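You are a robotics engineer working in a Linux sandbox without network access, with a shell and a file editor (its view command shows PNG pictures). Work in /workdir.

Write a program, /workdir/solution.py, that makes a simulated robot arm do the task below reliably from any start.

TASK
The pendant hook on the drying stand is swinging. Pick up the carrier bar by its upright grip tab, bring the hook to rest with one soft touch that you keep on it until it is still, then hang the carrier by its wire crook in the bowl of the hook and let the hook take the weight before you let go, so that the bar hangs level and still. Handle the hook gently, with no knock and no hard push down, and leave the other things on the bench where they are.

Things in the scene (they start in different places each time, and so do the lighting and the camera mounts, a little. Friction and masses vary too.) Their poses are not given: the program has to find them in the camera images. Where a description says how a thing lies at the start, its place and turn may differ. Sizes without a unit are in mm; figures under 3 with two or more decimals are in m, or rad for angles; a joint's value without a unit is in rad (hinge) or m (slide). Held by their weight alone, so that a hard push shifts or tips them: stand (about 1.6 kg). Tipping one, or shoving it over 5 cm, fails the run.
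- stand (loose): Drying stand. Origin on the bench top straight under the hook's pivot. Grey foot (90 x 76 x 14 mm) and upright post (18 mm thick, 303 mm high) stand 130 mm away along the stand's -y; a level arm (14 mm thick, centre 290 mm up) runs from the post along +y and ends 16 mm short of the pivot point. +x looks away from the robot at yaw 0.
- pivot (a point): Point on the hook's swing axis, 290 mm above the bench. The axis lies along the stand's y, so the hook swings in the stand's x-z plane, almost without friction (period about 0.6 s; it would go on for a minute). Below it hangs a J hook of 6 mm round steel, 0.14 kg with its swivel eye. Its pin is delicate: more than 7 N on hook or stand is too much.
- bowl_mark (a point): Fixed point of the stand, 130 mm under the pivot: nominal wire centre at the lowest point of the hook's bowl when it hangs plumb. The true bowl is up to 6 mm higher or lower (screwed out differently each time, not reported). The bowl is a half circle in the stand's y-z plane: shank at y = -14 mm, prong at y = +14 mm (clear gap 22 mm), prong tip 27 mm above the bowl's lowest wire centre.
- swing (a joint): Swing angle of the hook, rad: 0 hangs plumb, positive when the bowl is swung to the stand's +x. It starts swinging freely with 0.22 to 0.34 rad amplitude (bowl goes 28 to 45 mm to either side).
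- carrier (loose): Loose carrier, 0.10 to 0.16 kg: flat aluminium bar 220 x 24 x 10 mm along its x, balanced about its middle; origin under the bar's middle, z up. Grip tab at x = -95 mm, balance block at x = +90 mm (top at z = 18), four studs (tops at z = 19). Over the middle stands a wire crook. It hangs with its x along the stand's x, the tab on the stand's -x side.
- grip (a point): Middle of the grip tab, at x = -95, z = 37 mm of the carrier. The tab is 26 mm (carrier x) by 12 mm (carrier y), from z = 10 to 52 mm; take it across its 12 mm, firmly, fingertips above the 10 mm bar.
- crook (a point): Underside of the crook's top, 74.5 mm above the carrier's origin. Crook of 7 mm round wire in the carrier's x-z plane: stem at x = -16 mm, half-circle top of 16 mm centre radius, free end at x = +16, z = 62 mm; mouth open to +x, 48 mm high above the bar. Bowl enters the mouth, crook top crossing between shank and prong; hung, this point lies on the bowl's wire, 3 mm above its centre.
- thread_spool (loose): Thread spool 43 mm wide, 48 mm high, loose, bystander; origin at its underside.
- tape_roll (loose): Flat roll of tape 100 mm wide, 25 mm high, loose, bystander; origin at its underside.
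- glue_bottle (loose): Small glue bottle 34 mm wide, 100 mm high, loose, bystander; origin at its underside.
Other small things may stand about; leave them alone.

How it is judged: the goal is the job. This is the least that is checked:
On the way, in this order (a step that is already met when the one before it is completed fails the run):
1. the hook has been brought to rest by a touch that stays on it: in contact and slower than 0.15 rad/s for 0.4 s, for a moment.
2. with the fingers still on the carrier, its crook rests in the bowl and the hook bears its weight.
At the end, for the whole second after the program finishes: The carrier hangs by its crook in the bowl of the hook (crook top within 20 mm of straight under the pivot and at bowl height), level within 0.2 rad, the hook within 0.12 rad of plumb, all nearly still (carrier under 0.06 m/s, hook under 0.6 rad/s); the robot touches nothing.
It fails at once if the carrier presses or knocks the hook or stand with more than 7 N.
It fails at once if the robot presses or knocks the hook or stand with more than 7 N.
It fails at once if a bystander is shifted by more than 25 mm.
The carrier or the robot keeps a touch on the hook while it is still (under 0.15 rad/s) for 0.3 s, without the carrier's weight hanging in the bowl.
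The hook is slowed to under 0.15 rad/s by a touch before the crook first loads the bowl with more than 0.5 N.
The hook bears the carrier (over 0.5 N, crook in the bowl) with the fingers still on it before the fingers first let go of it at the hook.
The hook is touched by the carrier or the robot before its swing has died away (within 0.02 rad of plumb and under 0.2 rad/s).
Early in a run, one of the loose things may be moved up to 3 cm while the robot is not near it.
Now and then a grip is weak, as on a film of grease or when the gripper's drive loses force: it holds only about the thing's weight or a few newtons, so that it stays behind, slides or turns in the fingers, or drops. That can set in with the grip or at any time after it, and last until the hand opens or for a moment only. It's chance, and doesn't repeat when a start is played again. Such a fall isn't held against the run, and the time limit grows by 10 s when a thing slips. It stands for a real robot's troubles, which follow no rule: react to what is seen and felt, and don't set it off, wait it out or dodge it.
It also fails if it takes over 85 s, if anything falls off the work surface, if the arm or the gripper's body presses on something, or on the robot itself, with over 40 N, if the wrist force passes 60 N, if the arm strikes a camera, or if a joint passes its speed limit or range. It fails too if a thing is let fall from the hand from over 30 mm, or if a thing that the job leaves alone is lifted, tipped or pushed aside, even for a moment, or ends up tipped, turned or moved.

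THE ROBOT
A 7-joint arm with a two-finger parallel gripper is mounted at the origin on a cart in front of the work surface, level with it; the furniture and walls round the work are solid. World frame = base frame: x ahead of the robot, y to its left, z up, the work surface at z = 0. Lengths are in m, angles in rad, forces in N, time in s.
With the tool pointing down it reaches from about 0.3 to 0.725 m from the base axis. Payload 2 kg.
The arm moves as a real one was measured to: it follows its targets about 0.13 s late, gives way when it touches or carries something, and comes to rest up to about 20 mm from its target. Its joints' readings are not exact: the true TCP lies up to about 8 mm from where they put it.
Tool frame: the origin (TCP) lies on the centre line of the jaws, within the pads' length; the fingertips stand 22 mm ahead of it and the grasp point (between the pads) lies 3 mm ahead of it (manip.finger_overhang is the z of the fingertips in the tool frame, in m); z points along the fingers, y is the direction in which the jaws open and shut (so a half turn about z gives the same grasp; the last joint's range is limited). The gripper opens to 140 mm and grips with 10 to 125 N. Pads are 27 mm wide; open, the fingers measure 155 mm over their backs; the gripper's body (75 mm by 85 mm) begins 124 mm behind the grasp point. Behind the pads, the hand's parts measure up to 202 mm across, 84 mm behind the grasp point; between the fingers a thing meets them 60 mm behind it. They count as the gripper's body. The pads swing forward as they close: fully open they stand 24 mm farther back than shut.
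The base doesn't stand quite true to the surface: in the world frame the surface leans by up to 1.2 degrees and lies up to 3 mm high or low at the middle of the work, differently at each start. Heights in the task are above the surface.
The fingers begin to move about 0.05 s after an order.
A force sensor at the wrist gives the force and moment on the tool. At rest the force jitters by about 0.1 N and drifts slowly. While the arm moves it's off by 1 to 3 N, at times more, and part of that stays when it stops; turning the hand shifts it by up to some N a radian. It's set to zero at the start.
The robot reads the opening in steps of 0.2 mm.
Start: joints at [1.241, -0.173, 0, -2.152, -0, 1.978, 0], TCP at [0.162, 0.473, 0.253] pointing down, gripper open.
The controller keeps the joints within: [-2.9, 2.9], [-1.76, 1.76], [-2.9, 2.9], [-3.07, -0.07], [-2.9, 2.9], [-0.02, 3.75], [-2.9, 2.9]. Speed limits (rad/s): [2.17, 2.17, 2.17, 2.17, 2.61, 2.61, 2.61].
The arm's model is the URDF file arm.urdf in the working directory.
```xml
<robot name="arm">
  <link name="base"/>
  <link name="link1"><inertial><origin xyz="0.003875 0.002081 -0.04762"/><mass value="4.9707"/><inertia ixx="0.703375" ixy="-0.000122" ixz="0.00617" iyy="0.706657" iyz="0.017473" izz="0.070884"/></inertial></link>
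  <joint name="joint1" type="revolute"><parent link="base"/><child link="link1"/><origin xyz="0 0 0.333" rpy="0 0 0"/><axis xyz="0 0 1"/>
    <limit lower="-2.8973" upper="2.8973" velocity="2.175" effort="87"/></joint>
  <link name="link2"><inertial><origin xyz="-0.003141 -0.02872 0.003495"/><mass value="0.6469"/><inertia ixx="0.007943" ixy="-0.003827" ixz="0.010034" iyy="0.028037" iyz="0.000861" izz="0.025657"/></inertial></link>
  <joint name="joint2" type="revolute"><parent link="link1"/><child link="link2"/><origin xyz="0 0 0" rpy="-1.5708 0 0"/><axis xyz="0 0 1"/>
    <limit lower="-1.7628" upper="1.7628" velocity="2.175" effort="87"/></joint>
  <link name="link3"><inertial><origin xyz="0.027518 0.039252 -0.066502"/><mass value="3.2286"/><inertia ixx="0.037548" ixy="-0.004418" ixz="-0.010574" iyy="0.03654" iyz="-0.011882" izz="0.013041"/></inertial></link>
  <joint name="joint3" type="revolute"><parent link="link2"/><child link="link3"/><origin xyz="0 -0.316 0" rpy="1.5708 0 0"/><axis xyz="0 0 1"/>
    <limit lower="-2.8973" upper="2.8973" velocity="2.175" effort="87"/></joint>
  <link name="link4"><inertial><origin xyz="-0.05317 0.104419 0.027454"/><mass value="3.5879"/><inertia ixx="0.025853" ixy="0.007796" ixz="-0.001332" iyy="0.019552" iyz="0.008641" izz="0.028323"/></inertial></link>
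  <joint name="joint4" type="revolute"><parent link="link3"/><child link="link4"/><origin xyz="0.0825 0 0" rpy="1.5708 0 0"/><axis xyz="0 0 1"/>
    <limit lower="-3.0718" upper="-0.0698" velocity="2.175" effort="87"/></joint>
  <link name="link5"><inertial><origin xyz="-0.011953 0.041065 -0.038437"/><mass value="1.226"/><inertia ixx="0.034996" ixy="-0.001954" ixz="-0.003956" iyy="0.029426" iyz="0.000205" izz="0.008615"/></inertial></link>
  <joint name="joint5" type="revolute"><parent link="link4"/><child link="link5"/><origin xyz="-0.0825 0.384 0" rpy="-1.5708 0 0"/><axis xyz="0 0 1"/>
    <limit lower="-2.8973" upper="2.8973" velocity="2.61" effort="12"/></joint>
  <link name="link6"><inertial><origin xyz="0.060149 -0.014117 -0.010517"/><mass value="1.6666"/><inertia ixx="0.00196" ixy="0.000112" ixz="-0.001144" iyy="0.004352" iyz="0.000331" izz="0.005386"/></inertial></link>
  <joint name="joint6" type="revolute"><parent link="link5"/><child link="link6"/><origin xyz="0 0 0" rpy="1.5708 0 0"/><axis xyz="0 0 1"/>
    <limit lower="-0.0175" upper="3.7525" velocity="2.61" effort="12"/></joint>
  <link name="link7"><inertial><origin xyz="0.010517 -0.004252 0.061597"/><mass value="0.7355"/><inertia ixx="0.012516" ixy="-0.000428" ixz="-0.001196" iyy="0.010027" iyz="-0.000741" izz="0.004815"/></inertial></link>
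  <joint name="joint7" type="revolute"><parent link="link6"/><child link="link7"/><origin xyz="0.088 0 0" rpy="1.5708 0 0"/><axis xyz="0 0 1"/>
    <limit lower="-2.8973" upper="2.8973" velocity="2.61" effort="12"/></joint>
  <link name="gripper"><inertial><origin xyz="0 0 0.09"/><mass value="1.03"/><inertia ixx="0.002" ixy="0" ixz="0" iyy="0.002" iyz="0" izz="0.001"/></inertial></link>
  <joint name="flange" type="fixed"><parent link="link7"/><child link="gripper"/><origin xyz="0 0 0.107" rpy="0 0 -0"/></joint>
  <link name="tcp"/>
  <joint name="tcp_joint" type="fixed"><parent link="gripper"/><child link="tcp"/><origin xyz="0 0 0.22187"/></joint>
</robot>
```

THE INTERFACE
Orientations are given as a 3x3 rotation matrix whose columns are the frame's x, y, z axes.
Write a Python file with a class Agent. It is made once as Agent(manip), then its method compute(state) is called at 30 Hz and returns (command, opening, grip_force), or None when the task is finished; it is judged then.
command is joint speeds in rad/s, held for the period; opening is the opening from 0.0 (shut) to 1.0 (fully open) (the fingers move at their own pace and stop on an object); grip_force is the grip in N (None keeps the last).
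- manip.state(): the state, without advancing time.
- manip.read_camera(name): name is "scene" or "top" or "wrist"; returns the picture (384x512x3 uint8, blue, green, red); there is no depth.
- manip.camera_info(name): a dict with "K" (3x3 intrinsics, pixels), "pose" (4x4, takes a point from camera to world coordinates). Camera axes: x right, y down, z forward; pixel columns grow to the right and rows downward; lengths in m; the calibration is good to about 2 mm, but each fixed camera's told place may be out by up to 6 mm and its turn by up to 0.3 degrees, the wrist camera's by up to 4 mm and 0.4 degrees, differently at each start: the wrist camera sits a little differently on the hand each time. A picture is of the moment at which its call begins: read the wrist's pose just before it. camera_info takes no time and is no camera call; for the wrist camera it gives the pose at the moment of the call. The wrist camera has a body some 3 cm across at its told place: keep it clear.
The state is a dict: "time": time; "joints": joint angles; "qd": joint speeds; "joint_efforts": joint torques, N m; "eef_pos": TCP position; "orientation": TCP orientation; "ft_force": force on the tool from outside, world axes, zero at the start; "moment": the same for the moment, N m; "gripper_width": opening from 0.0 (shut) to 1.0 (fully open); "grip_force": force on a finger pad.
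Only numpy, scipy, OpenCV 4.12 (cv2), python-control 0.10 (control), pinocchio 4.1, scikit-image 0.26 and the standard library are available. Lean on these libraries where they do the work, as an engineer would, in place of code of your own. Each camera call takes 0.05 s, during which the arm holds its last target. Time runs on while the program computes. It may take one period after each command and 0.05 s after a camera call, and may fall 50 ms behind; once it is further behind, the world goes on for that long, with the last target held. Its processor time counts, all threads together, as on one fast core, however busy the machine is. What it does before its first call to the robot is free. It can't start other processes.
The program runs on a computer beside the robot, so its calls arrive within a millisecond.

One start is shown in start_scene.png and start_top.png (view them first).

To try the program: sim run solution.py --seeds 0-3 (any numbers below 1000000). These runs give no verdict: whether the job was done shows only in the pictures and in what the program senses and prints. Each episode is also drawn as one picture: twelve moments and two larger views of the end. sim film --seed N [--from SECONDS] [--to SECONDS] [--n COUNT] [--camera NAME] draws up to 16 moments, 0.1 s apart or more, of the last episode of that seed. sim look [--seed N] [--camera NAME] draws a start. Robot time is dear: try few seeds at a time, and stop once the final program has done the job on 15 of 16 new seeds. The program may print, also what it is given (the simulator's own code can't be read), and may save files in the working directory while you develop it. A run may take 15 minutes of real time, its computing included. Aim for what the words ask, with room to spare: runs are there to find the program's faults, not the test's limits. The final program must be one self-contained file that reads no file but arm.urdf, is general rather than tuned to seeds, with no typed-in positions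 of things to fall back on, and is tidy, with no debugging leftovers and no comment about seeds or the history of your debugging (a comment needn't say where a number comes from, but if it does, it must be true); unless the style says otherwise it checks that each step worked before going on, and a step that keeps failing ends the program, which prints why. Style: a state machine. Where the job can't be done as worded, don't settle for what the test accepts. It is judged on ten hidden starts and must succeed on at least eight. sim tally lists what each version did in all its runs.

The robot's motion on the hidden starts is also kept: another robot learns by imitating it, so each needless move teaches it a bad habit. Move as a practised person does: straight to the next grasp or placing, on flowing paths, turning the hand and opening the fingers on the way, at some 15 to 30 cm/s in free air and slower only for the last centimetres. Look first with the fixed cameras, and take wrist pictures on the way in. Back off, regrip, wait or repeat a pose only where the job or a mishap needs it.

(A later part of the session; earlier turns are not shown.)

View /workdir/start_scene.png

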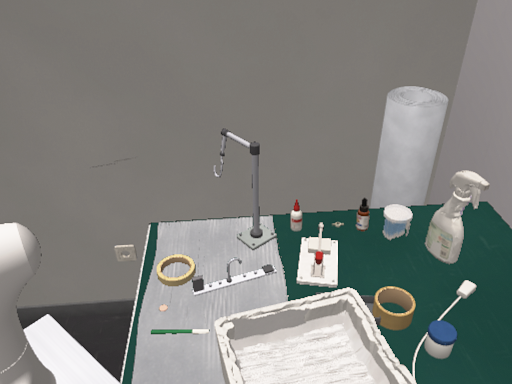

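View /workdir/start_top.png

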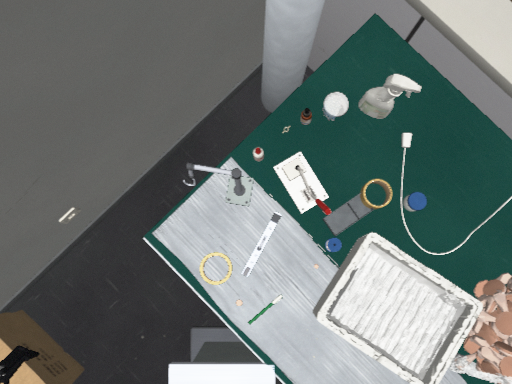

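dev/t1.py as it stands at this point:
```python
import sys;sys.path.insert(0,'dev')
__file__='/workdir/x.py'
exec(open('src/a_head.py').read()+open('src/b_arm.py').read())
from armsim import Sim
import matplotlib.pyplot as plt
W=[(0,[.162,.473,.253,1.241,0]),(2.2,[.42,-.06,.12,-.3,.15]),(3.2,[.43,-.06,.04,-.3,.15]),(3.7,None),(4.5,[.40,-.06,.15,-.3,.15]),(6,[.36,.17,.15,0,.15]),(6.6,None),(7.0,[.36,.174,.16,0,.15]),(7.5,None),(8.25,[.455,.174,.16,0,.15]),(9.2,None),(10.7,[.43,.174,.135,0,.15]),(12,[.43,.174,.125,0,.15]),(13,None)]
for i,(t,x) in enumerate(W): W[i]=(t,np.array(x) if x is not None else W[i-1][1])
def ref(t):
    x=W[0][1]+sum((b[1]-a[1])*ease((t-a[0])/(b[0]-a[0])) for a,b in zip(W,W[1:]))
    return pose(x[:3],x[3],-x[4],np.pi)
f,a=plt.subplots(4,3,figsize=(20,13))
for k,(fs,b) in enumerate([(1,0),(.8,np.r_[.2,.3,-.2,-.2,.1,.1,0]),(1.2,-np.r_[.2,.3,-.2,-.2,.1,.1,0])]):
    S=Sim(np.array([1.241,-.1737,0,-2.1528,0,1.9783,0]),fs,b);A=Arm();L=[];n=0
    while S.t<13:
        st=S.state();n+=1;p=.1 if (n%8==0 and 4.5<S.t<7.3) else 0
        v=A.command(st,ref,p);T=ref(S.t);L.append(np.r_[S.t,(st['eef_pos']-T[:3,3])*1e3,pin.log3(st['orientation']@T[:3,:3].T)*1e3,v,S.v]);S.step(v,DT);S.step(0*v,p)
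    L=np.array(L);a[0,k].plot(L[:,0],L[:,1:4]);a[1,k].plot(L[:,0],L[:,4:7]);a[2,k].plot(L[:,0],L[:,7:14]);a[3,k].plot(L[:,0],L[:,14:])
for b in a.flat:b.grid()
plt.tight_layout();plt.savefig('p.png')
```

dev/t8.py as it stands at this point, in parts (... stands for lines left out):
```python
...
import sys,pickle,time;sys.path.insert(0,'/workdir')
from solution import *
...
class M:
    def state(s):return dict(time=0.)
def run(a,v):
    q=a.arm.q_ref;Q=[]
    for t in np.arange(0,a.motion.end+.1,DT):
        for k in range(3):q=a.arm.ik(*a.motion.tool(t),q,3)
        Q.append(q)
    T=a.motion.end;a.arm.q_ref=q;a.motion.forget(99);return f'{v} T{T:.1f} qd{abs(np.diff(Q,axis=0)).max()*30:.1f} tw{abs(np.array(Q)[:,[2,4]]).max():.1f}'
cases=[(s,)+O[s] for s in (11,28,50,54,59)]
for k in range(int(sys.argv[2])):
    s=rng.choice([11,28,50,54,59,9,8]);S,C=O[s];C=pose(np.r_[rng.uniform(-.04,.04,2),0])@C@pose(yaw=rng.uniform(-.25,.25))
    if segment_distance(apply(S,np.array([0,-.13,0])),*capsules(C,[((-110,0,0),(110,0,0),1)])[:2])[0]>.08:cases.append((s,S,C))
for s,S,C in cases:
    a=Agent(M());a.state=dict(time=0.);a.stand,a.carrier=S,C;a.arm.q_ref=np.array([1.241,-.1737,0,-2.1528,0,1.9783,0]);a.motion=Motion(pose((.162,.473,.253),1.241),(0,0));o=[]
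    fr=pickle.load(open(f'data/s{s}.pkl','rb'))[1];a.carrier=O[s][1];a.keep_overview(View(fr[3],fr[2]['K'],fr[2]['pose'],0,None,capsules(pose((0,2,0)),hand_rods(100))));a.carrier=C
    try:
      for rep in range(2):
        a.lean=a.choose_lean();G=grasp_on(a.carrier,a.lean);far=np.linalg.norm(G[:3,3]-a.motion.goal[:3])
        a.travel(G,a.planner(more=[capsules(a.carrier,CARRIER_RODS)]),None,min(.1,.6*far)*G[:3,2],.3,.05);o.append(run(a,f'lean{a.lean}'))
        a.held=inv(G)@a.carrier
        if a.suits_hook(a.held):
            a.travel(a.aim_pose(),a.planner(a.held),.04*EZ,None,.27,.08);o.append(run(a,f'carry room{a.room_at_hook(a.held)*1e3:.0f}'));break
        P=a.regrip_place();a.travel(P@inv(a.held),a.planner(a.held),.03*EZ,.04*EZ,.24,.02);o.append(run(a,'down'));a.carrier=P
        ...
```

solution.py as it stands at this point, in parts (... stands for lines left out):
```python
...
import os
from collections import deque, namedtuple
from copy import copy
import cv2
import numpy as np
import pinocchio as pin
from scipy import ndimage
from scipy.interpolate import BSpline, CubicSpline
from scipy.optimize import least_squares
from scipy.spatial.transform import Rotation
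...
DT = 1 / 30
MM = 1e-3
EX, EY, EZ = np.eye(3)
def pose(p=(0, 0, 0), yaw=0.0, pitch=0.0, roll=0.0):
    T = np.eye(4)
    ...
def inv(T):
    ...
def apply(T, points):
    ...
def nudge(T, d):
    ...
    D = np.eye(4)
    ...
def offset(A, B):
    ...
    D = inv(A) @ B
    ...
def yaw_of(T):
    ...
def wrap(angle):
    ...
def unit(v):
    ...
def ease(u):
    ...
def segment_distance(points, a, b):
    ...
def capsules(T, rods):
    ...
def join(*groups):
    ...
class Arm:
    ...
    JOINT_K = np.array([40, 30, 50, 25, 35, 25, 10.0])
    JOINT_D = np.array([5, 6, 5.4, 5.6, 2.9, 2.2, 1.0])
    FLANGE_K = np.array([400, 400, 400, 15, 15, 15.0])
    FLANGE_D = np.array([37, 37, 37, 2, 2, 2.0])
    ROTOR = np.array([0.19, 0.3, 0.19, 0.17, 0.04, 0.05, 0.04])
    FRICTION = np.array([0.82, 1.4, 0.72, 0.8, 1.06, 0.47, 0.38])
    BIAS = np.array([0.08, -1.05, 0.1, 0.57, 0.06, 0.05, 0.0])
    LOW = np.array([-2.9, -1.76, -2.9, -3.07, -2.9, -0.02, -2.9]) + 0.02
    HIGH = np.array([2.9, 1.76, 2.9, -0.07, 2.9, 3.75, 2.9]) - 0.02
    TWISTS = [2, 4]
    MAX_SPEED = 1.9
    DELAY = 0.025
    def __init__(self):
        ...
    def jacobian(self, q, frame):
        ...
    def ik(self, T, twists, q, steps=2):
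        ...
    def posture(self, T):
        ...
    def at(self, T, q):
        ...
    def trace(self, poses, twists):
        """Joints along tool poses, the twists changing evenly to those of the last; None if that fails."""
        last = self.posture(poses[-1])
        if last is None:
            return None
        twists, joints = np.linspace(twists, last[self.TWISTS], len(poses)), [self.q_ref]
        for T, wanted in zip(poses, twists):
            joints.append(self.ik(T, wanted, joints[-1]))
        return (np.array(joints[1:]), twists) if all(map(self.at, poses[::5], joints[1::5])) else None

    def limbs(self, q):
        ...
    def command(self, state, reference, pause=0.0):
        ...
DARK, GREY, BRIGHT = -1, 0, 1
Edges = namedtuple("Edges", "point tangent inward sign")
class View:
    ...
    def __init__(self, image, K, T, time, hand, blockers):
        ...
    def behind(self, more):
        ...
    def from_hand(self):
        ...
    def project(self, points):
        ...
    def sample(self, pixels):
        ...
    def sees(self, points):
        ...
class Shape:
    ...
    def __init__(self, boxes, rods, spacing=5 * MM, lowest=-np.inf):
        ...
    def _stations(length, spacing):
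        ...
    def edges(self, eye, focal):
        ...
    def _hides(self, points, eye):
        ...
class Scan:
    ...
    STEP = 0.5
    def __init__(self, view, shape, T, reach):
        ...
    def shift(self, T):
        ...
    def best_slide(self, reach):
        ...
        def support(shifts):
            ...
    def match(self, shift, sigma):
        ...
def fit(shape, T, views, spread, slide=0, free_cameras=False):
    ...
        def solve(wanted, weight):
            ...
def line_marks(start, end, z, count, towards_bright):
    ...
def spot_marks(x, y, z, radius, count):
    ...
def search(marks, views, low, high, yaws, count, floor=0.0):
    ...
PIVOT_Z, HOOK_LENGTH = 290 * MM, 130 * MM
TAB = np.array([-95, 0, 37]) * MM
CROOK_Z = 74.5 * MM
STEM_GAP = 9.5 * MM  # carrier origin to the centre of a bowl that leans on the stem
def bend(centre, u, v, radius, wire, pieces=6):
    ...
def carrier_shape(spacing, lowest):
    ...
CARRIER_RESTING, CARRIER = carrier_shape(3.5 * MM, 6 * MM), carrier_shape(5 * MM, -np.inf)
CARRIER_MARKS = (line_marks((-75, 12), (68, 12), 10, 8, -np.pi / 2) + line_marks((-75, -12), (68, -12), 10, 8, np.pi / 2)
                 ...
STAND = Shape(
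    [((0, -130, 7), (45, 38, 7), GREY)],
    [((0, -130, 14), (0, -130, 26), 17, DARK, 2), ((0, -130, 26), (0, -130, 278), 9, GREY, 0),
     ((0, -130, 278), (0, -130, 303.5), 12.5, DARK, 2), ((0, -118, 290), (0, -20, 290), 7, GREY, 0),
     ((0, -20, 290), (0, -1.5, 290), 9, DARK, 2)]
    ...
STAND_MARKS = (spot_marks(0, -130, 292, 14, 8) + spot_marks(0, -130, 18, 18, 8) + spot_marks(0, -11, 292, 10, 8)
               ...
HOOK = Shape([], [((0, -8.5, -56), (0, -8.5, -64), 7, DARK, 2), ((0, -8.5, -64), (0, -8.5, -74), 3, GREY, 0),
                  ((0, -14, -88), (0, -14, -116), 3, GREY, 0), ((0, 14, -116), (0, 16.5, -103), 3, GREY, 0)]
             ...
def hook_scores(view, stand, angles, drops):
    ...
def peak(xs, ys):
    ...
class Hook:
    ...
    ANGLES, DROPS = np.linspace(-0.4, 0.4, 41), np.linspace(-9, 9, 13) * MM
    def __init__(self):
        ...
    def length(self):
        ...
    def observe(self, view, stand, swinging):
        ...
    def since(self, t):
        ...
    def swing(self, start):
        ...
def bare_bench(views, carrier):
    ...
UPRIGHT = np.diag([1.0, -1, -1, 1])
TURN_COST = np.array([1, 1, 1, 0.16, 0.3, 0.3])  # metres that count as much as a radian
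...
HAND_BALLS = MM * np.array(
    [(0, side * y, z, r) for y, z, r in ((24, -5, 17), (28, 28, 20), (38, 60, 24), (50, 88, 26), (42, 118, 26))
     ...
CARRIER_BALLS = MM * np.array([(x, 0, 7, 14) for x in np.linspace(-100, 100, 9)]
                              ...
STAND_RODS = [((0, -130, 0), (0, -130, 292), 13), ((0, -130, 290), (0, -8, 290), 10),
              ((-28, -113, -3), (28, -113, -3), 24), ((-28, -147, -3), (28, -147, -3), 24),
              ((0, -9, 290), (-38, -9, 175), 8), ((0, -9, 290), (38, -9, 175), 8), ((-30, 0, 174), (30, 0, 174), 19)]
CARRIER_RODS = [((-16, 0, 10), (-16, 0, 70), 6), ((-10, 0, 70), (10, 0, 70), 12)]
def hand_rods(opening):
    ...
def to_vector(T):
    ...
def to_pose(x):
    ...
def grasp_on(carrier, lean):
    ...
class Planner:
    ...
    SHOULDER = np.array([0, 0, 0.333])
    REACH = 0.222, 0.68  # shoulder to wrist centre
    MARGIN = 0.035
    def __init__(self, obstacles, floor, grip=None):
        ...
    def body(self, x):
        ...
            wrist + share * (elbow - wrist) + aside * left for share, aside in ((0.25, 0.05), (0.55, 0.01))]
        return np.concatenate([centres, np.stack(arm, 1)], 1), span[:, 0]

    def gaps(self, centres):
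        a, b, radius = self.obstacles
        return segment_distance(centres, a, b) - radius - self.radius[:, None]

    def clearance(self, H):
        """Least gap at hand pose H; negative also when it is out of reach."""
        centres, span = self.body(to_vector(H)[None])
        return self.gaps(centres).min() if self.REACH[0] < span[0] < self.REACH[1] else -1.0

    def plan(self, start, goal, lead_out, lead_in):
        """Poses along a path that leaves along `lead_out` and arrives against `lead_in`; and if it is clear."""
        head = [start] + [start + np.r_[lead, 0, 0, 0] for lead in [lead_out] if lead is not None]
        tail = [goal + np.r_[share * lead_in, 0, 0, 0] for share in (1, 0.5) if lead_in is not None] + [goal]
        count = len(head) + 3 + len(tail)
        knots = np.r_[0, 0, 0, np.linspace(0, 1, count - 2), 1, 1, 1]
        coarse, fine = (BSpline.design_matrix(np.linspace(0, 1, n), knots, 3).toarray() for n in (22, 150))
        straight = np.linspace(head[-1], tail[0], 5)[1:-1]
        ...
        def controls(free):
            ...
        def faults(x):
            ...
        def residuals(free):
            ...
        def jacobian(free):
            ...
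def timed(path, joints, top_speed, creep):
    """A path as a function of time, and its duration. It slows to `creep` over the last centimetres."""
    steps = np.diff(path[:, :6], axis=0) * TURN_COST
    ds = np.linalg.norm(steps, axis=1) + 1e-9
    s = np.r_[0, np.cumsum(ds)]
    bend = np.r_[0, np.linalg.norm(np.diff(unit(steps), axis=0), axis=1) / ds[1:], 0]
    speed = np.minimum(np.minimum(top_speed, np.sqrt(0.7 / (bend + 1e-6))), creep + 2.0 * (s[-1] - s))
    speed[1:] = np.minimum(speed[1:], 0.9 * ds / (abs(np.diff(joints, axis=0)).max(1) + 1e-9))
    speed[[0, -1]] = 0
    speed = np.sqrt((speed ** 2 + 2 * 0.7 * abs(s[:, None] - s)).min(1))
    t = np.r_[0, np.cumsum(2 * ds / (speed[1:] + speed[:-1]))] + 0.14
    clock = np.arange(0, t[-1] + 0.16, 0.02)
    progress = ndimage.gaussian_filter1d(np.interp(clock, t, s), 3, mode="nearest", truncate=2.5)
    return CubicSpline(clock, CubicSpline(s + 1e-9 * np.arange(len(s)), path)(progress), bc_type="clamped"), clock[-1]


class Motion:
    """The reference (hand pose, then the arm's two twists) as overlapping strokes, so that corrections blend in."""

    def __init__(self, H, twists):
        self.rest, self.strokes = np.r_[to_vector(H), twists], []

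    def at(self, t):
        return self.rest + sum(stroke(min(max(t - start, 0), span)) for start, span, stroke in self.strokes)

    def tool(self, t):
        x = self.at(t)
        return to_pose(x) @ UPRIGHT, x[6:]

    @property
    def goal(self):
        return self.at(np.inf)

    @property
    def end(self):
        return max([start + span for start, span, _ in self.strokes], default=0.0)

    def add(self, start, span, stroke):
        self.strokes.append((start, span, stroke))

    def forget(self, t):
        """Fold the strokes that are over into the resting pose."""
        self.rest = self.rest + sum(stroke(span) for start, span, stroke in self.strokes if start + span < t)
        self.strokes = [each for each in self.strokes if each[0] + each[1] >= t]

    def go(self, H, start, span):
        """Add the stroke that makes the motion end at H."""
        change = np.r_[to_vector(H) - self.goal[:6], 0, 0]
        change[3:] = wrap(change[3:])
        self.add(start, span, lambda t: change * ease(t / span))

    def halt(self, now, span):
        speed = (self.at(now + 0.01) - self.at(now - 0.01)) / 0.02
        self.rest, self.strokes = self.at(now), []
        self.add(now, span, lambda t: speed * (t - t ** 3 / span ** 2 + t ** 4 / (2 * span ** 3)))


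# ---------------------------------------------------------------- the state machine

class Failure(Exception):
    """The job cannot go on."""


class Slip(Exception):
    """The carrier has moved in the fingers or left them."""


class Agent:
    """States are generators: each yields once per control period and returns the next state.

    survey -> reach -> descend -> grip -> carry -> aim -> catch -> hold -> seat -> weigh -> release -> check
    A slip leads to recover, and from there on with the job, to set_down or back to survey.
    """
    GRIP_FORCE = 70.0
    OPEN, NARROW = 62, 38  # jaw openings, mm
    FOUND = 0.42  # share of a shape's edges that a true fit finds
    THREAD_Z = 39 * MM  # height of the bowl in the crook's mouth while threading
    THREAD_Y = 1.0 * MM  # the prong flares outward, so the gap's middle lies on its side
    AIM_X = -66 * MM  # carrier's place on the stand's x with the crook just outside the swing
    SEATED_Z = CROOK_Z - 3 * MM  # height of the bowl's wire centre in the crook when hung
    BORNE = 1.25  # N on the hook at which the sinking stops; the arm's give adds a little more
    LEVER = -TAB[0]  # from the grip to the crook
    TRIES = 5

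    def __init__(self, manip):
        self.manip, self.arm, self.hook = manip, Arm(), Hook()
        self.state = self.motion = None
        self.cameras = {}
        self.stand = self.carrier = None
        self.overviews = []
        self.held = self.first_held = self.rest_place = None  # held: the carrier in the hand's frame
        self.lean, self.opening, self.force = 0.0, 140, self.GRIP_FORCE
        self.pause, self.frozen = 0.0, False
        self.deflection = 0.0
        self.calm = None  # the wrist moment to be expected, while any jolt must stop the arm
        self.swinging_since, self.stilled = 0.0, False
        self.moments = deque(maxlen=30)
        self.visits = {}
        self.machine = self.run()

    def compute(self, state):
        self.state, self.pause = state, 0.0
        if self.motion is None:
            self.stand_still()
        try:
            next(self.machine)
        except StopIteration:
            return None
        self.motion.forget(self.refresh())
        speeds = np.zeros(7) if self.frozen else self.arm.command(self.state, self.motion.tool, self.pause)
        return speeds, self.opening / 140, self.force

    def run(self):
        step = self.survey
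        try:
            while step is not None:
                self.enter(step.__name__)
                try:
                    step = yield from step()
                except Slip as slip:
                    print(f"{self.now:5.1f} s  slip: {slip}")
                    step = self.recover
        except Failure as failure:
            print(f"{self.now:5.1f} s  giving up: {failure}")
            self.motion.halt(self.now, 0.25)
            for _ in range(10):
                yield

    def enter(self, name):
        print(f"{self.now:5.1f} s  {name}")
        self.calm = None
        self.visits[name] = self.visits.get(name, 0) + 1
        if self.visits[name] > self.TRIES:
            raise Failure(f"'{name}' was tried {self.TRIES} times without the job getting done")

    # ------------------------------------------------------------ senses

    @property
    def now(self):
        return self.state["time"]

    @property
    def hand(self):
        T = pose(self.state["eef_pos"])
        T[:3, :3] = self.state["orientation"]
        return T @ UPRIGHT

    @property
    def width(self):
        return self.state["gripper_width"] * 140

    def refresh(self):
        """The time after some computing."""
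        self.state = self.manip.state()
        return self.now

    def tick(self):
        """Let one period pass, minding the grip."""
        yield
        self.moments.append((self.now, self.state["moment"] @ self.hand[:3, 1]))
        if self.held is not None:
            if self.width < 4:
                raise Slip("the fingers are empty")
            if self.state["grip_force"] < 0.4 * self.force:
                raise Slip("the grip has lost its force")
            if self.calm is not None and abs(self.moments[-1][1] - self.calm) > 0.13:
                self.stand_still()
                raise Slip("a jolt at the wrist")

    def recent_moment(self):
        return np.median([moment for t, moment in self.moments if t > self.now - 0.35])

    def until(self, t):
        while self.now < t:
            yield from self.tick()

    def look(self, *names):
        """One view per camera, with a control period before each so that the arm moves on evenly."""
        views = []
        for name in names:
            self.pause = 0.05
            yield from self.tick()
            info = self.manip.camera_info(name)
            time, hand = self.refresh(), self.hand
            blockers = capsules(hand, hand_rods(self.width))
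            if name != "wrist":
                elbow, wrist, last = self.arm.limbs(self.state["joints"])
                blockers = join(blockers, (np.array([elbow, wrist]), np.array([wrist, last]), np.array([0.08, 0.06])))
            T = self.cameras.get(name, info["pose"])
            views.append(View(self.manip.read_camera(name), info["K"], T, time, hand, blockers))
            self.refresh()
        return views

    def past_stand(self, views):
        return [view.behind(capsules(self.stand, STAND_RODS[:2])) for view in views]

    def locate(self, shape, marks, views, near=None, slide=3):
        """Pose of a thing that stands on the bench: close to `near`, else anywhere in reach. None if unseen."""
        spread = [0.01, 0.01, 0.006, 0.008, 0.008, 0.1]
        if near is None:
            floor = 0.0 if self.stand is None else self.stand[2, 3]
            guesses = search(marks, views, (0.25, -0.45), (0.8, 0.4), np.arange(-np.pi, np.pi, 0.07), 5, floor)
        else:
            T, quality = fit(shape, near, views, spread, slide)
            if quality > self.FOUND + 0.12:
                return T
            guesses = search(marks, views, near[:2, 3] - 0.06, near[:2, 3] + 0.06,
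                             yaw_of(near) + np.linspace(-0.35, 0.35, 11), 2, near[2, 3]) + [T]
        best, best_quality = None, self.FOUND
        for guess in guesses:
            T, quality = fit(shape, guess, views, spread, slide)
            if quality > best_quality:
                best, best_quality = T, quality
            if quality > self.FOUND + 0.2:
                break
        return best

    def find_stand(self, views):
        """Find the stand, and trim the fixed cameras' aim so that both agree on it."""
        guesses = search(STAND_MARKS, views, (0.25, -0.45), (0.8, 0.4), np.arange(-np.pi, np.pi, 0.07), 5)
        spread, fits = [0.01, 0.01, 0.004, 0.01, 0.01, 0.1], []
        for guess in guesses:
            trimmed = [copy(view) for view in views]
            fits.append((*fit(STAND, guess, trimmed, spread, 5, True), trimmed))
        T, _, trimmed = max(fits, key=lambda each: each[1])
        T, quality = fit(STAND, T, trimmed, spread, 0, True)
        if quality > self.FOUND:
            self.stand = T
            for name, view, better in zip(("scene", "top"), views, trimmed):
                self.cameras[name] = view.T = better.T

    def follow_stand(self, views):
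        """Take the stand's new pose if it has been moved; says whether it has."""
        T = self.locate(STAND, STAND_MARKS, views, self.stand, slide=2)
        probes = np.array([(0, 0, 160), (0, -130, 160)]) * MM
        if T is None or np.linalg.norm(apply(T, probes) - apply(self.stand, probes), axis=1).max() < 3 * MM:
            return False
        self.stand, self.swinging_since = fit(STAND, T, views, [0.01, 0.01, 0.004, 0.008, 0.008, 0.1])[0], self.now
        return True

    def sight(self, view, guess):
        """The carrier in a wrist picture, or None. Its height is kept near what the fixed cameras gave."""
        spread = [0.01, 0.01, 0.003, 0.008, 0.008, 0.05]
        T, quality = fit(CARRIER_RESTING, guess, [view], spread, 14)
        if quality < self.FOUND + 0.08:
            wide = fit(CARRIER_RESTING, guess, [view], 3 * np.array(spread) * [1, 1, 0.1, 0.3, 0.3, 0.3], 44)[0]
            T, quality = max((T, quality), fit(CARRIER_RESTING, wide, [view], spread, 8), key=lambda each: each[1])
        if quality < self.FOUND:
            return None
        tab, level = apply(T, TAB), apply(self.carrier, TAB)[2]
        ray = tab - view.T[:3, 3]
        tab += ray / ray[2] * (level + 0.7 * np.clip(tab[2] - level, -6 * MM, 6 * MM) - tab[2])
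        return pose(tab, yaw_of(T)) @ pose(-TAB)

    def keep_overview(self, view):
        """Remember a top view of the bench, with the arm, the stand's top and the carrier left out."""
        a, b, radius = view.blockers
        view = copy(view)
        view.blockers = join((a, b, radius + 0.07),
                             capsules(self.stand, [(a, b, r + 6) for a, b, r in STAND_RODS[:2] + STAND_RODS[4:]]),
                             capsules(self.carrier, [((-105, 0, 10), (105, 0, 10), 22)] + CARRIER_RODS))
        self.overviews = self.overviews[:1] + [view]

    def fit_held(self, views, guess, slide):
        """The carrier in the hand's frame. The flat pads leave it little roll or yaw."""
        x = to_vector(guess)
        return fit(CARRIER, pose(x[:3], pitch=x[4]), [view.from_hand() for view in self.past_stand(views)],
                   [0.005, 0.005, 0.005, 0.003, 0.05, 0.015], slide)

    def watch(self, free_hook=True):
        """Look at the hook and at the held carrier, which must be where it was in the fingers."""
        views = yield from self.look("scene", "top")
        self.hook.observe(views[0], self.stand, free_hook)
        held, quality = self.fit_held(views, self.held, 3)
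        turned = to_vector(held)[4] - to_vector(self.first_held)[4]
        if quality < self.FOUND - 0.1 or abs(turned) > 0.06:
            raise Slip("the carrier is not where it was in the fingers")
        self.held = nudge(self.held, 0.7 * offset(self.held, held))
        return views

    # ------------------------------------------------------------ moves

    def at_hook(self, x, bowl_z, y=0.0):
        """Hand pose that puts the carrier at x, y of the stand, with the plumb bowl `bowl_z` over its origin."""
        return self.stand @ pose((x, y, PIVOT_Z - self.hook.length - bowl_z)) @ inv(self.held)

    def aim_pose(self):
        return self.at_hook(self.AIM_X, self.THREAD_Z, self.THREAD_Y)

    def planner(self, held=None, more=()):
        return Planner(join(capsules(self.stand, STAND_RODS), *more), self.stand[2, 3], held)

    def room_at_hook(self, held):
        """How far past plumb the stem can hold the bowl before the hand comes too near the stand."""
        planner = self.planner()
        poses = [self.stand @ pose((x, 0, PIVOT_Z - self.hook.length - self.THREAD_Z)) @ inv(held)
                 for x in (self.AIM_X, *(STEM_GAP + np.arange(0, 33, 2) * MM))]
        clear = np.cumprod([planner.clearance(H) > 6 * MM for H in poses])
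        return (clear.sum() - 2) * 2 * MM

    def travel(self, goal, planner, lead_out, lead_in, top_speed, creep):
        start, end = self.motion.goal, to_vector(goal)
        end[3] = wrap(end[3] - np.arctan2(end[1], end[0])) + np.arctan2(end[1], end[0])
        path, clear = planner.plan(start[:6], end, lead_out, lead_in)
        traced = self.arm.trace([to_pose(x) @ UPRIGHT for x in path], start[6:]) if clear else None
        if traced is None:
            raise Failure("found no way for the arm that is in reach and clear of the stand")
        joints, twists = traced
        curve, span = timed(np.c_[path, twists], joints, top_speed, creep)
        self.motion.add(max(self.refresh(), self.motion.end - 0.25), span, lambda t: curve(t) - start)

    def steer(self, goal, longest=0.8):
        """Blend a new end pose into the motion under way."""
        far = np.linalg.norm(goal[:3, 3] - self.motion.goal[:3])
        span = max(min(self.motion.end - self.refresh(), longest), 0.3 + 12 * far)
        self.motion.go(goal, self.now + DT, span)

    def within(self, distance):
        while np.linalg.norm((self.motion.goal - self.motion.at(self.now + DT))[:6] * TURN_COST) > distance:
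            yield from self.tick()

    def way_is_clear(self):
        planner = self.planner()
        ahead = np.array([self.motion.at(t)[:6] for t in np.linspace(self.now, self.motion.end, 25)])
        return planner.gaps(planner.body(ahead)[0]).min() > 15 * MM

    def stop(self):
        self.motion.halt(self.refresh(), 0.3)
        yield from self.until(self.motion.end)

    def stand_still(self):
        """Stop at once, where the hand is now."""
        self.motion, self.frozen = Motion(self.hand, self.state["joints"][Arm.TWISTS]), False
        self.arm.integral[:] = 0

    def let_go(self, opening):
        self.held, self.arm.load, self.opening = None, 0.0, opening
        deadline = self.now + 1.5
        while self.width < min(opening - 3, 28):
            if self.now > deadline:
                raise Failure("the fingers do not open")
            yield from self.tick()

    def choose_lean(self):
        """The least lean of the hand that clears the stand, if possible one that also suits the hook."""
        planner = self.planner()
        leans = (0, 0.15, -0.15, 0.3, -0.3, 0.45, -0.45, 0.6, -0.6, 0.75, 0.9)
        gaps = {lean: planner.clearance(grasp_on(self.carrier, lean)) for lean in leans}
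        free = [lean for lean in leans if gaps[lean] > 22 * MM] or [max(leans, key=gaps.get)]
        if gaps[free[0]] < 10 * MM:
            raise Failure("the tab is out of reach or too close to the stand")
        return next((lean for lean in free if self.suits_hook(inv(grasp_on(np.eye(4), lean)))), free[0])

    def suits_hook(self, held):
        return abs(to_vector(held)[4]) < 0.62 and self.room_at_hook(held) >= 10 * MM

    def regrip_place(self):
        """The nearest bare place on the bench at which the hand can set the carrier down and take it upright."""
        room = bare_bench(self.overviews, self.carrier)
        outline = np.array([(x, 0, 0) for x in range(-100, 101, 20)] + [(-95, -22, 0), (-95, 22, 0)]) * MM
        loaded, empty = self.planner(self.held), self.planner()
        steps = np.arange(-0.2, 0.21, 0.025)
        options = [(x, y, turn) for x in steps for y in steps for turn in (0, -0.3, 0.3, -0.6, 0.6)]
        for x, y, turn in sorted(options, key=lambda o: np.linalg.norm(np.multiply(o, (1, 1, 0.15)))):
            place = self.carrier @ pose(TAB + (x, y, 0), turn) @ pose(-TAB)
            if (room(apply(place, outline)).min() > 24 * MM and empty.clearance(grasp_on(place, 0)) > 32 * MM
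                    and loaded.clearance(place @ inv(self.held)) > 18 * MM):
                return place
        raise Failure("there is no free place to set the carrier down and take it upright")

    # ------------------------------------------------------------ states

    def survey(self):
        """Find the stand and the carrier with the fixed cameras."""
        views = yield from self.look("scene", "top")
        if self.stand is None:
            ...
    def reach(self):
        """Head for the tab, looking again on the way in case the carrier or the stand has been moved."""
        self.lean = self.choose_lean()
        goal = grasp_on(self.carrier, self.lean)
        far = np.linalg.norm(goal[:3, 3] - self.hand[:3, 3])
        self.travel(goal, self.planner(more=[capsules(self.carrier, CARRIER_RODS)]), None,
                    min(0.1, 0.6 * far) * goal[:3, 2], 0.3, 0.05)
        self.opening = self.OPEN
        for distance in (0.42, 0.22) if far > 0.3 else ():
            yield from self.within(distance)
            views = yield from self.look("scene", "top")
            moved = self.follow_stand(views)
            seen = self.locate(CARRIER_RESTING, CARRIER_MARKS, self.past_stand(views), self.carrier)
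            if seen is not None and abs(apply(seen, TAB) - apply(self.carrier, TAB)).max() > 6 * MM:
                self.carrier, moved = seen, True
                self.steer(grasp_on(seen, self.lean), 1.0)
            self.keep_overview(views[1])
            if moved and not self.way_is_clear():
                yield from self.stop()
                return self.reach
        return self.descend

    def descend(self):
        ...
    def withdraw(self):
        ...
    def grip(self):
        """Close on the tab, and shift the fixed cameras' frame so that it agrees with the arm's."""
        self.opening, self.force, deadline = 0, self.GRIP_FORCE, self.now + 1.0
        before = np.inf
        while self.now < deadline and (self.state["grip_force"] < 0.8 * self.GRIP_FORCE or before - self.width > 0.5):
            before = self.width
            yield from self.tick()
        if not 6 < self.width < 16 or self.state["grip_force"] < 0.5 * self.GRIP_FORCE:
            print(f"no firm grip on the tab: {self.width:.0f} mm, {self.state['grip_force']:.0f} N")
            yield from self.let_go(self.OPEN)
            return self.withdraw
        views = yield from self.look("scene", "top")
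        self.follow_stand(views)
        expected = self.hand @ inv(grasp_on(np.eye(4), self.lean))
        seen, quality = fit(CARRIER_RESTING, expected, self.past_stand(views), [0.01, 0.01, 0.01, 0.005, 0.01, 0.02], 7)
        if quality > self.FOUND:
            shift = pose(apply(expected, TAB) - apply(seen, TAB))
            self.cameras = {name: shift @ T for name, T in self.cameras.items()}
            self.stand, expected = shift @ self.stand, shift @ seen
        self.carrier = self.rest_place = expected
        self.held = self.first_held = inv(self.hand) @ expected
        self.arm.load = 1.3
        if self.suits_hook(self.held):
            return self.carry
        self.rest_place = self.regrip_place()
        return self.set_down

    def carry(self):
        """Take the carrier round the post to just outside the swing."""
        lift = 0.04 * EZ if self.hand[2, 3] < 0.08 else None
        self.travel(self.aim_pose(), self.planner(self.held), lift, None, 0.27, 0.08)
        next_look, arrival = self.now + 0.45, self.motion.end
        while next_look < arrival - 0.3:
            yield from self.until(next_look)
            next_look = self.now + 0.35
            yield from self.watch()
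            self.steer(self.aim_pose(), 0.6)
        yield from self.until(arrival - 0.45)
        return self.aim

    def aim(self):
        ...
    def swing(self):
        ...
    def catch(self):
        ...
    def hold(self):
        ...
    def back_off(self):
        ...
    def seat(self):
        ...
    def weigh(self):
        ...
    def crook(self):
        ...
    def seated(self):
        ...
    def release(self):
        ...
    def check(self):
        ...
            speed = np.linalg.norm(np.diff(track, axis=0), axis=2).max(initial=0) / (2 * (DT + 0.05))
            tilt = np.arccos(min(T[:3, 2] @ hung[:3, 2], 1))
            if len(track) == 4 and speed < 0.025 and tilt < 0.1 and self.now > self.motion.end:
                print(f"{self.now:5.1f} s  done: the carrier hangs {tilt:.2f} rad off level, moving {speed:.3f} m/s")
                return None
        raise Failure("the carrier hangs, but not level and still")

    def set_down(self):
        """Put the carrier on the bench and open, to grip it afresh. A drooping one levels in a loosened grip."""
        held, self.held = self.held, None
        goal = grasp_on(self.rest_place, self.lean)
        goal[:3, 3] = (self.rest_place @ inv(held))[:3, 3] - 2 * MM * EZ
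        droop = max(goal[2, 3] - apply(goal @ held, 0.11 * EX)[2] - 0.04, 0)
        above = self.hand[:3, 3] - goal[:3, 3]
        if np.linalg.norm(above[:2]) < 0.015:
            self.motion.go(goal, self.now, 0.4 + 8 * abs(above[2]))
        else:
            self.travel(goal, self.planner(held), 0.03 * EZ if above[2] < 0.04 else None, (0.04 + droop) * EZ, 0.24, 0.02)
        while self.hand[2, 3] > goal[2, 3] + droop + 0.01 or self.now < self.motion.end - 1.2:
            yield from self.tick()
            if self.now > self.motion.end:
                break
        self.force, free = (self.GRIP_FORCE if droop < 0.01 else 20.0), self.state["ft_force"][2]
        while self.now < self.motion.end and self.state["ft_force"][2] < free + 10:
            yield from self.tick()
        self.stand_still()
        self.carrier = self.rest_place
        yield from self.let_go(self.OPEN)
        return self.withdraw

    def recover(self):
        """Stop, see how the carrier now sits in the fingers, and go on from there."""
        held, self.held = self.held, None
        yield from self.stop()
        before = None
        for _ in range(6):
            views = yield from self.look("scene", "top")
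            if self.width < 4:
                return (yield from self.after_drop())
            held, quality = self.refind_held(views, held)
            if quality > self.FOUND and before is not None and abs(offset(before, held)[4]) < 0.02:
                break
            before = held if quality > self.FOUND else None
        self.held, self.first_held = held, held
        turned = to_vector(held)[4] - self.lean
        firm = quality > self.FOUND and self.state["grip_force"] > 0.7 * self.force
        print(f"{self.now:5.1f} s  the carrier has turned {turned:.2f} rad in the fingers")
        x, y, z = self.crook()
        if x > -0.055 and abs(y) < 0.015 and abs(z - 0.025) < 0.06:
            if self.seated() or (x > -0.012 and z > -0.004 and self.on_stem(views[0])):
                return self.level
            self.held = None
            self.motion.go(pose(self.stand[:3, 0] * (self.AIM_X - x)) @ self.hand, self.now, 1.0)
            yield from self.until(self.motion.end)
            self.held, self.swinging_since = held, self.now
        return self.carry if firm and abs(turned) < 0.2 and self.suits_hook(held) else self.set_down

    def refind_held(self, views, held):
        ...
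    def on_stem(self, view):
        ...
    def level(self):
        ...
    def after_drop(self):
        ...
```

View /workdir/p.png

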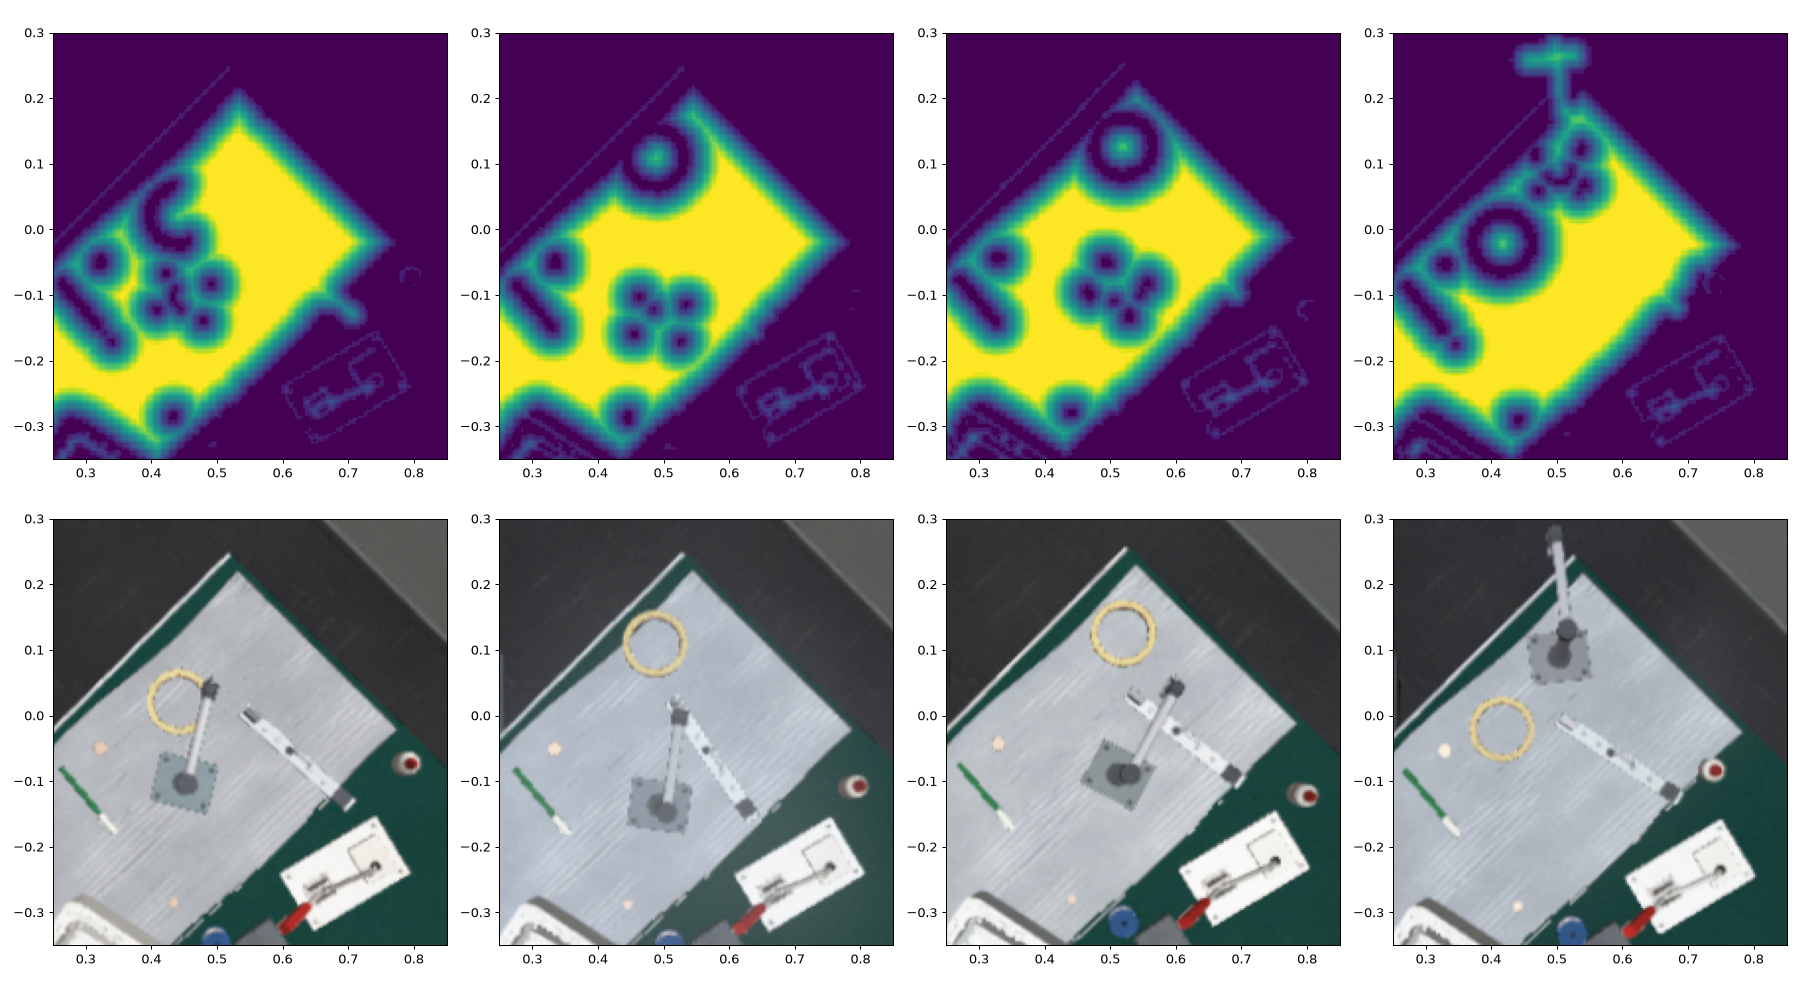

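```bash
cd /workdir; cat > dev/ed.py <<'E'
def edit(f,*pairs):
    s=open(f).read()
    for a,b in pairs:
        assert s.count(a)==1,(f,a,s.count(a))
        s=s.replace(a,b)
    open(f,'w').write(s)
def between(f,a,b,new):
    s=open(f).read();i=s.index(a);j=s.index(b,i) if b else len(s);open(f,'w').write(s[:i]+new+s[j:])
E
python3 - <<'E'
import sys;sys.path.insert(0,'dev')
from ed import *
between('src/e_plan.py','    def clearance(','    def plan(','''    def clearance(self, H):
        """Least gap at hand pose H, or at each of several; negative also when out of reach."""
        poses = np.reshape(H, (-1, 4, 4))
        centres, span = self.body(np.c_[poses[:, :3, 3], Rotation.from_matrix(poses[:, :3, :3]).as_euler("ZYX")])
        gaps = np.where((self.REACH[0] < span) & (span < self.REACH[1]), self.gaps(centres).min((1, 2)), -1.0)
        return gaps.reshape(np.shape(H)[:-2])[()]

''')
edit('src/b_arm.py',("        return (np.array(joints[1:]), twists) if all(map(self.at, poses[::5], joints[1::5])) else None",
'''        joints = np.array(joints[1:])
        smooth = abs(np.diff(joints, axis=0)).max() < 0.12
        return (joints, twists) if smooth and all(map(self.at, poses[::5], joints[::5])) else None'''))
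f='src/f_agent.py'
between(f,'    def choose_lean(','    def suits_hook','''    def leans(self):
        """Leans of the hand that reach the tab clear of the stand: best first, those that suit the hook ahead."""
        planner, options = self.planner(), []
        for lean in (0, 0.15, -0.15, 0.3, -0.3, 0.45, -0.45, 0.6, -0.6, 0.75, 0.9):
            grasp = grasp_on(self.carrier, lean)
            gap = planner.clearance(grasp)
            if lean == 0 and gap > 20 * MM:
                yield lean
            elif gap > 10 * MM and (q := self.arm.posture(grasp @ UPRIGHT)) is not None:
                regrip = not self.suits_hook(inv(grasp) @ self.carrier)
                options.append((abs(lean) + 0.3 * abs(q[Arm.TWISTS]).max() + regrip + 200 * max(20 * MM - gap, 0), lean))
        yield from (lean for _, lean in sorted(options))

''')
between(f,'    def regrip_place(','    # ------------------------------------------------------------ states','''    def regrip_places(self, held):
        """Bare places on the bench at which the hand can set the carrier down and take it upright, best first."""
        steps = np.arange(-0.25, 0.251, 0.01)
        x, y, turn = (v.ravel() for v in np.meshgrid(steps, steps, np.linspace(-0.75, 0.75, 11)))
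        moves = np.tile(np.eye(4), (len(x), 1, 1))
        moves[:, :3, :3], moves[:, :3, 3] = Rotation.from_rotvec(np.outer(turn, EZ)).as_matrix(), TAB + np.c_[x, y, 0 * x]
        places = self.carrier @ moves @ pose(-TAB)
        outline = np.array([(x, 0, 0) for x in range(-100, 101, 20)] + [(-95, -24, 0), (-95, 24, 0)]) * MM
        points = outline @ places[:, :3, :3].transpose(0, 2, 1) + places[:, None, :3, 3]
        room = bare_bench(self.overviews, self.carrier)(points.reshape(-1, 3)).reshape(len(x), -1).min(1)
        bare = room > 17 * MM
        if not bare.any():
            return []
        gap = np.minimum(self.planner().clearance(places[bare] @ grasp_on(np.eye(4), 0)) - 24 * MM,
                         self.planner(held).clearance(places[bare] @ inv(held)) - 14 * MM)
        cost = (np.linalg.norm([x, y, 0.15 * turn], axis=0)[bare] - 4 * np.minimum(room[bare], 30 * MM)
                - 4 * np.minimum(gap, 15 * MM))
        return [places[bare][i] for i in np.argsort(cost) if gap[i] > 0][:60:10]

''')
edit(f,('''lead_in, top_speed, creep):
''','''lead_in, top_speed, creep):
        """Start along a planned path to `goal`; False if there is none."""
'''),
('''            raise Failure("found no way for the arm that is in reach and clear of the stand")
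''','''            return False
'''),
("span, lambda t: curve(t) - start)\n","span, lambda t: curve(t) - start)\n        return True\n"),
('''        self.lean = self.choose_lean()
        goal = grasp_on(self.carrier, self.lean)
        far = np.linalg.norm(goal[:3, 3] - self.hand[:3, 3])
        self.travel(goal, self.planner(more=[capsules(self.carrier, CARRIER_RODS)]), None,
                    min(0.1, 0.6 * far) * goal[:3, 2], 0.3, 0.05)
''','''        planner = self.planner(more=[capsules(self.carrier, CARRIER_RODS)])
        far = np.linalg.norm(apply(self.carrier, TAB) - self.hand[:3, 3])
        for self.lean in self.leans():
            goal = grasp_on(self.carrier, self.lean)
            if self.travel(goal, planner, None, min(0.1, 0.6 * far) * goal[:3, 2], 0.3, 0.05):
                break
        else:
            raise Failure("the hand cannot get to the tab clear of the stand")
'''),
('''        if self.suits_hook(self.held):
            return self.carry
        self.rest_place = self.regrip_place()
        return self.set_down
''','''        return self.carry if self.suits_hook(self.held) else self.set_down
'''),
('''        self.travel(self.aim_pose(), self.planner(self.held), lift, None, 0.27, 0.08)
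''','''        if not self.travel(self.aim_pose(), self.planner(self.held), lift, None, 0.27, 0.08):
            raise Failure("there is no way to the hook that is in reach and clear of the stand")
'''),
('''        clear = np.cumprod([planner.clearance(H) > 6 * MM for H in poses])
        return (clear.sum() - 2) * 2 * MM''','''        return (np.cumprod(self.planner().clearance(poses) > 6 * MM).sum() - 2) * 2 * MM'''),
('''        planner = self.planner()
        poses = [''','''        poses = ['''),
("self.carrier = self.rest_place = expected","self.carrier = expected"),
("self.held = self.first_held = self.rest_place = None","self.held = self.first_held = None"),
)
between(f,'    def set_down(','    def recover(','''    def set_down(self):
        """Put the carrier on the bench and open, to grip it afresh. A drooping one levels in a loosened grip."""
        held, self.held = self.held, None
        must_shift = not self.suits_hook(inv(grasp_on(np.eye(4), self.lean)))
        for place in (self.regrip_places(held) if must_shift else []) + [self.carrier]:
            goal = grasp_on(place, self.lean)
            goal[:3, 3] = (place @ inv(held))[:3, 3] - 1 * MM * EZ
            droop = max(place[2, 3] - apply(goal @ held, 0.11 * EX)[2], 0)
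            above = self.hand[:3, 3] - goal[:3, 3]
            if np.linalg.norm(above[:2]) < 0.015:
                self.motion.go(goal, self.now, 0.4 + 10 * abs(above[2]))
                break
            lift = 0.03 * EZ if above[2] < 0.04 else None
            if self.travel(goal, self.planner(held), lift, (0.04 + droop) * EZ, 0.24, 0.02):
                break
        else:
            raise Failure("there is no way to a place at which to set the carrier down")
        yield from self.within(droop + 0.02)
        self.force, free = (self.GRIP_FORCE if droop < 0.01 else 20.0), self.state["ft_force"][2]
        while self.now < self.motion.end - 0.1 and self.state["ft_force"][2] < free + 10:
            yield from self.tick()
        self.stand_still()
        self.carrier = place
        yield from self.let_go(self.OPEN)
        return self.withdraw

''')
edit('dev/t8.py',("""        a.lean=a.choose_lean();G=grasp_on(a.carrier,a.lean);far=np.linalg.norm(G[:3,3]-a.motion.goal[:3])
        a.travel(G,a.planner(more=[capsules(a.carrier,CARRIER_RODS)]),None,min(.1,.6*far)*G[:3,2],.3,.05);o""","""        for a.lean in a.leans():
            G=grasp_on(a.carrier,a.lean);far=np.linalg.norm(G[:3,3]-a.motion.goal[:3])
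            if a.travel(G,a.planner(more=[capsules(a.carrier,CARRIER_RODS)]),None,min(.1,.6*far)*G[:3,2],.3,.05):break
        else:raise Failure('reach')
        o"""),
("a.travel(a.aim_pose(),a.planner(a.held),.04*EZ,None,.27,.08);o","o+=['FAIL carry']*(not a.travel(a.aim_pose(),a.planner(a.held),.04*EZ,None,.27,.08));o"),
("        P=a.regrip_place();a.travel(P@inv(a.held),a.planner(a.held),.03*EZ,.04*EZ,.24,.02);o","""        for P in a.regrip_places(a.held):
            if a.travel(P@inv(a.held),a.planner(a.held),.03*EZ,.04*EZ,.24,.02):break
        else:raise Failure('place')
        o"""))
E
cat src/[a-f]_*.py > solution.py; for k in 0 1 2; do OMP_NUM_THREADS=1 python3 dev/t8.py $k 60 > t8_$k.txt & done; wait; cat t8_*.txt | wc -l;  cat t8_*.txt | grep -E "FAIL|qd[2-9]|qd1\.[3-9]|qd[0-9][0-9]|cl-|cl[01]?[0-9] "; grep ^11 t8_0.txt; rm t8_*
```

```text
171
11 [ 54. -32.] lean-0.45 T4.0 qd0.7 tw0.2 | down T2.9 qd0.6 tw0.3 | up T0.8 qd0.5 tw0.3 cl19 | lean0 T1.7 qd0.9 tw0.3 | carry room22 T1.9 qd0.9 tw0.0
11 [85. 35.] lean-0.45 T3.9 qd0.6 tw0.3 | down T2.8 qd0.8 tw0.3 | up T0.8 qd0.5 tw0.3 cl17 | lean0 T1.7 qd0.9 tw0.3 | carry room22 T2.0 qd0.8 tw0.0
28 [ 12. -27.] lean-0.6 T4.6 qd0.7 tw0.2 | down T4.6 qd0.9 tw0.7 | up T0.8 qd0.5 tw0.7 cl13 | lean0 T2.0 qd0.9 tw0.6 | carry room22 T2.1 qd0.9 tw0.0
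54 [ 32. -17.] lean-0.6 T4.2 qd0.9 tw0.2 | down T2.8 qd0.8 tw0.3 | up T0.8 qd0.8 tw0.3 cl-1000 | lean0 T2.1 qd0.9 tw0.3 | carry room22 T2.1 qd0.8 tw0.0
28 [-15.   6.] lean0.75 T4.0 qd0.9 tw1.4 | down T2.5 qd0.9 tw1.9 | up T0.8 qd1.2 tw1.9 cl-1000 | lean0 T2.8 qd0.9 tw1.4 | carry room22 T1.3 qd0.5 tw0.0
28 [ 4. -5.] lean0.9 T4.4 qd0.9 tw1.6 | down T2.4 qd0.8 tw1.9 | up T0.8 qd1.0 tw1.9 cl-1000 | lean0 T3.1 qd0.9 tw1.5 | carry room22 T1.3 qd0.5 tw0.0
28 [-16. -13.] lean0.75 T4.0 qd0.9 tw1.6 | down T2.4 qd0.6 tw1.7 | up T0.8 qd1.0 tw1.7 cl-1000 | lean0 T2.7 qd0.9 tw1.3 | carry room22 T1.3 qd0.5 tw0.0
28 [ 11. -30.] lean0.9 T4.4 qd0.9 tw2.2 | down T2.6 qd0.9 tw2.2 | up T0.8 qd1.0 tw1.9 cl-1000 | lean0 T3.1 qd0.9 tw1.5 | carry room22 T1.4 qd0.5 tw0.0
28 [-13.  12.] lean0.75 T4.0 qd0.9 tw1.5 | down T2.3 qd0.7 tw1.7 | up T0.8 qd1.0 tw1.7 cl-1000 | lean0 T2.7 qd0.9 tw1.3 | carry room22 T1.4 qd0.6 tw0.0
54 [ 20. -27.] FAIL reach
28 [-8.  6.] lean0.75 T4.1 qd0.9 tw1.8 | down T2.4 qd0.6 tw1.8 | up T0.8 qd1.0 tw1.7 cl-1000 | lean0 T2.7 qd0.9 tw1.3 | carry room22 T1.3 qd0.5 tw0.0
28 [-13.  -1.] lean0.75 T4.1 qd0.9 tw1.9 | down T2.4 qd0.7 tw1.9 | up T0.8 qd1.1 tw1.8 cl-1000 | lean0 T2.8 qd0.9 tw1.4 | carry room22 T1.3 qd0.5 tw0.0
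11 [75. -7.] lean-0.3 T3.9 qd0.6 tw0.2 | down T2.9 qd0.6 tw0.2 | up T0.8 qd0.5 tw0.2 cl23 | lean0 T1.9 qd0.7 tw0.2 | carry room22 T2.1 qd0.8 tw0.1
11 [83.  2.] lean-0.3 T3.9 qd0.6 tw0.2 | down T2.7 qd0.6 tw0.2 | up T0.8 qd0.5 tw0.2 cl31 | lean0 T1.7 qd0.8 tw0.2 | carry room22 T2.0 qd0.8 tw0.0
11 [48.  8.] lean-0.6 T3.9 qd0.9 tw0.2 | down T2.9 qd0.9 tw0.3 | up T0.8 qd0.6 tw0.3 cl33 | lean0 T2.1 qd0.9 tw0.3 | carry room22 T2.1 qd0.8 tw0.1
11 [81. -6.] lean-0.3 T3.8 qd0.6 tw0.1 | down T2.7 qd0.5 tw0.2 | up T0.8 qd0.5 tw0.2 cl28 | lean0 T1.6 qd0.9 tw0.2 | carry room22 T1.9 qd0.9 tw0.0
11 [ 90. -15.] lean-0.3 T4.0 qd0.6 tw0.2 | down T2.8 qd0.5 tw0.2 | up T0.8 qd0.5 tw0.2 cl29 | lean0 T1.7 qd0.8 tw0.2 | carry room22 T2.0 qd0.8 tw0.0
11 [ 54. -32.] lean-0.45 T4.0 qd0.7 tw0.2 | down T2.9 qd0.6 tw0.3 | up T0.8 qd0.5 tw0.3 cl19 | lean0 T1.7 qd0.9 tw0.3 | carry room22 T1.9 qd0.9 tw0.0
11 [85. 35.] lean-0.45 T3.9 qd0.6 tw0.3 | down T2.8 qd0.8 tw0.3 | up T0.8 qd0.5 tw0.3 cl17 | lean0 T1.7 qd0.9 tw0.3 | carry room22 T2.0 qd0.8 tw0.0
11 [58. 20.] lean-0.45 T3.9 qd0.8 tw0.2 | down T2.9 qd0.9 tw0.3 | up T0.8 qd0.5 tw0.3 cl23 | lean0 T1.7 qd0.9 tw0.3 | carry room22 T1.9 qd0.9 tw0.0
11 [ 63. -43.] lean-0.3 T4.0 qd0.6 tw0.1 | down T3.0 qd0.6 tw0.2 | up T0.8 qd0.5 tw0.2 cl22 | lean0 T1.9 qd0.7 tw0.2 | carry room22 T2.1 qd0.8 tw0.1
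```

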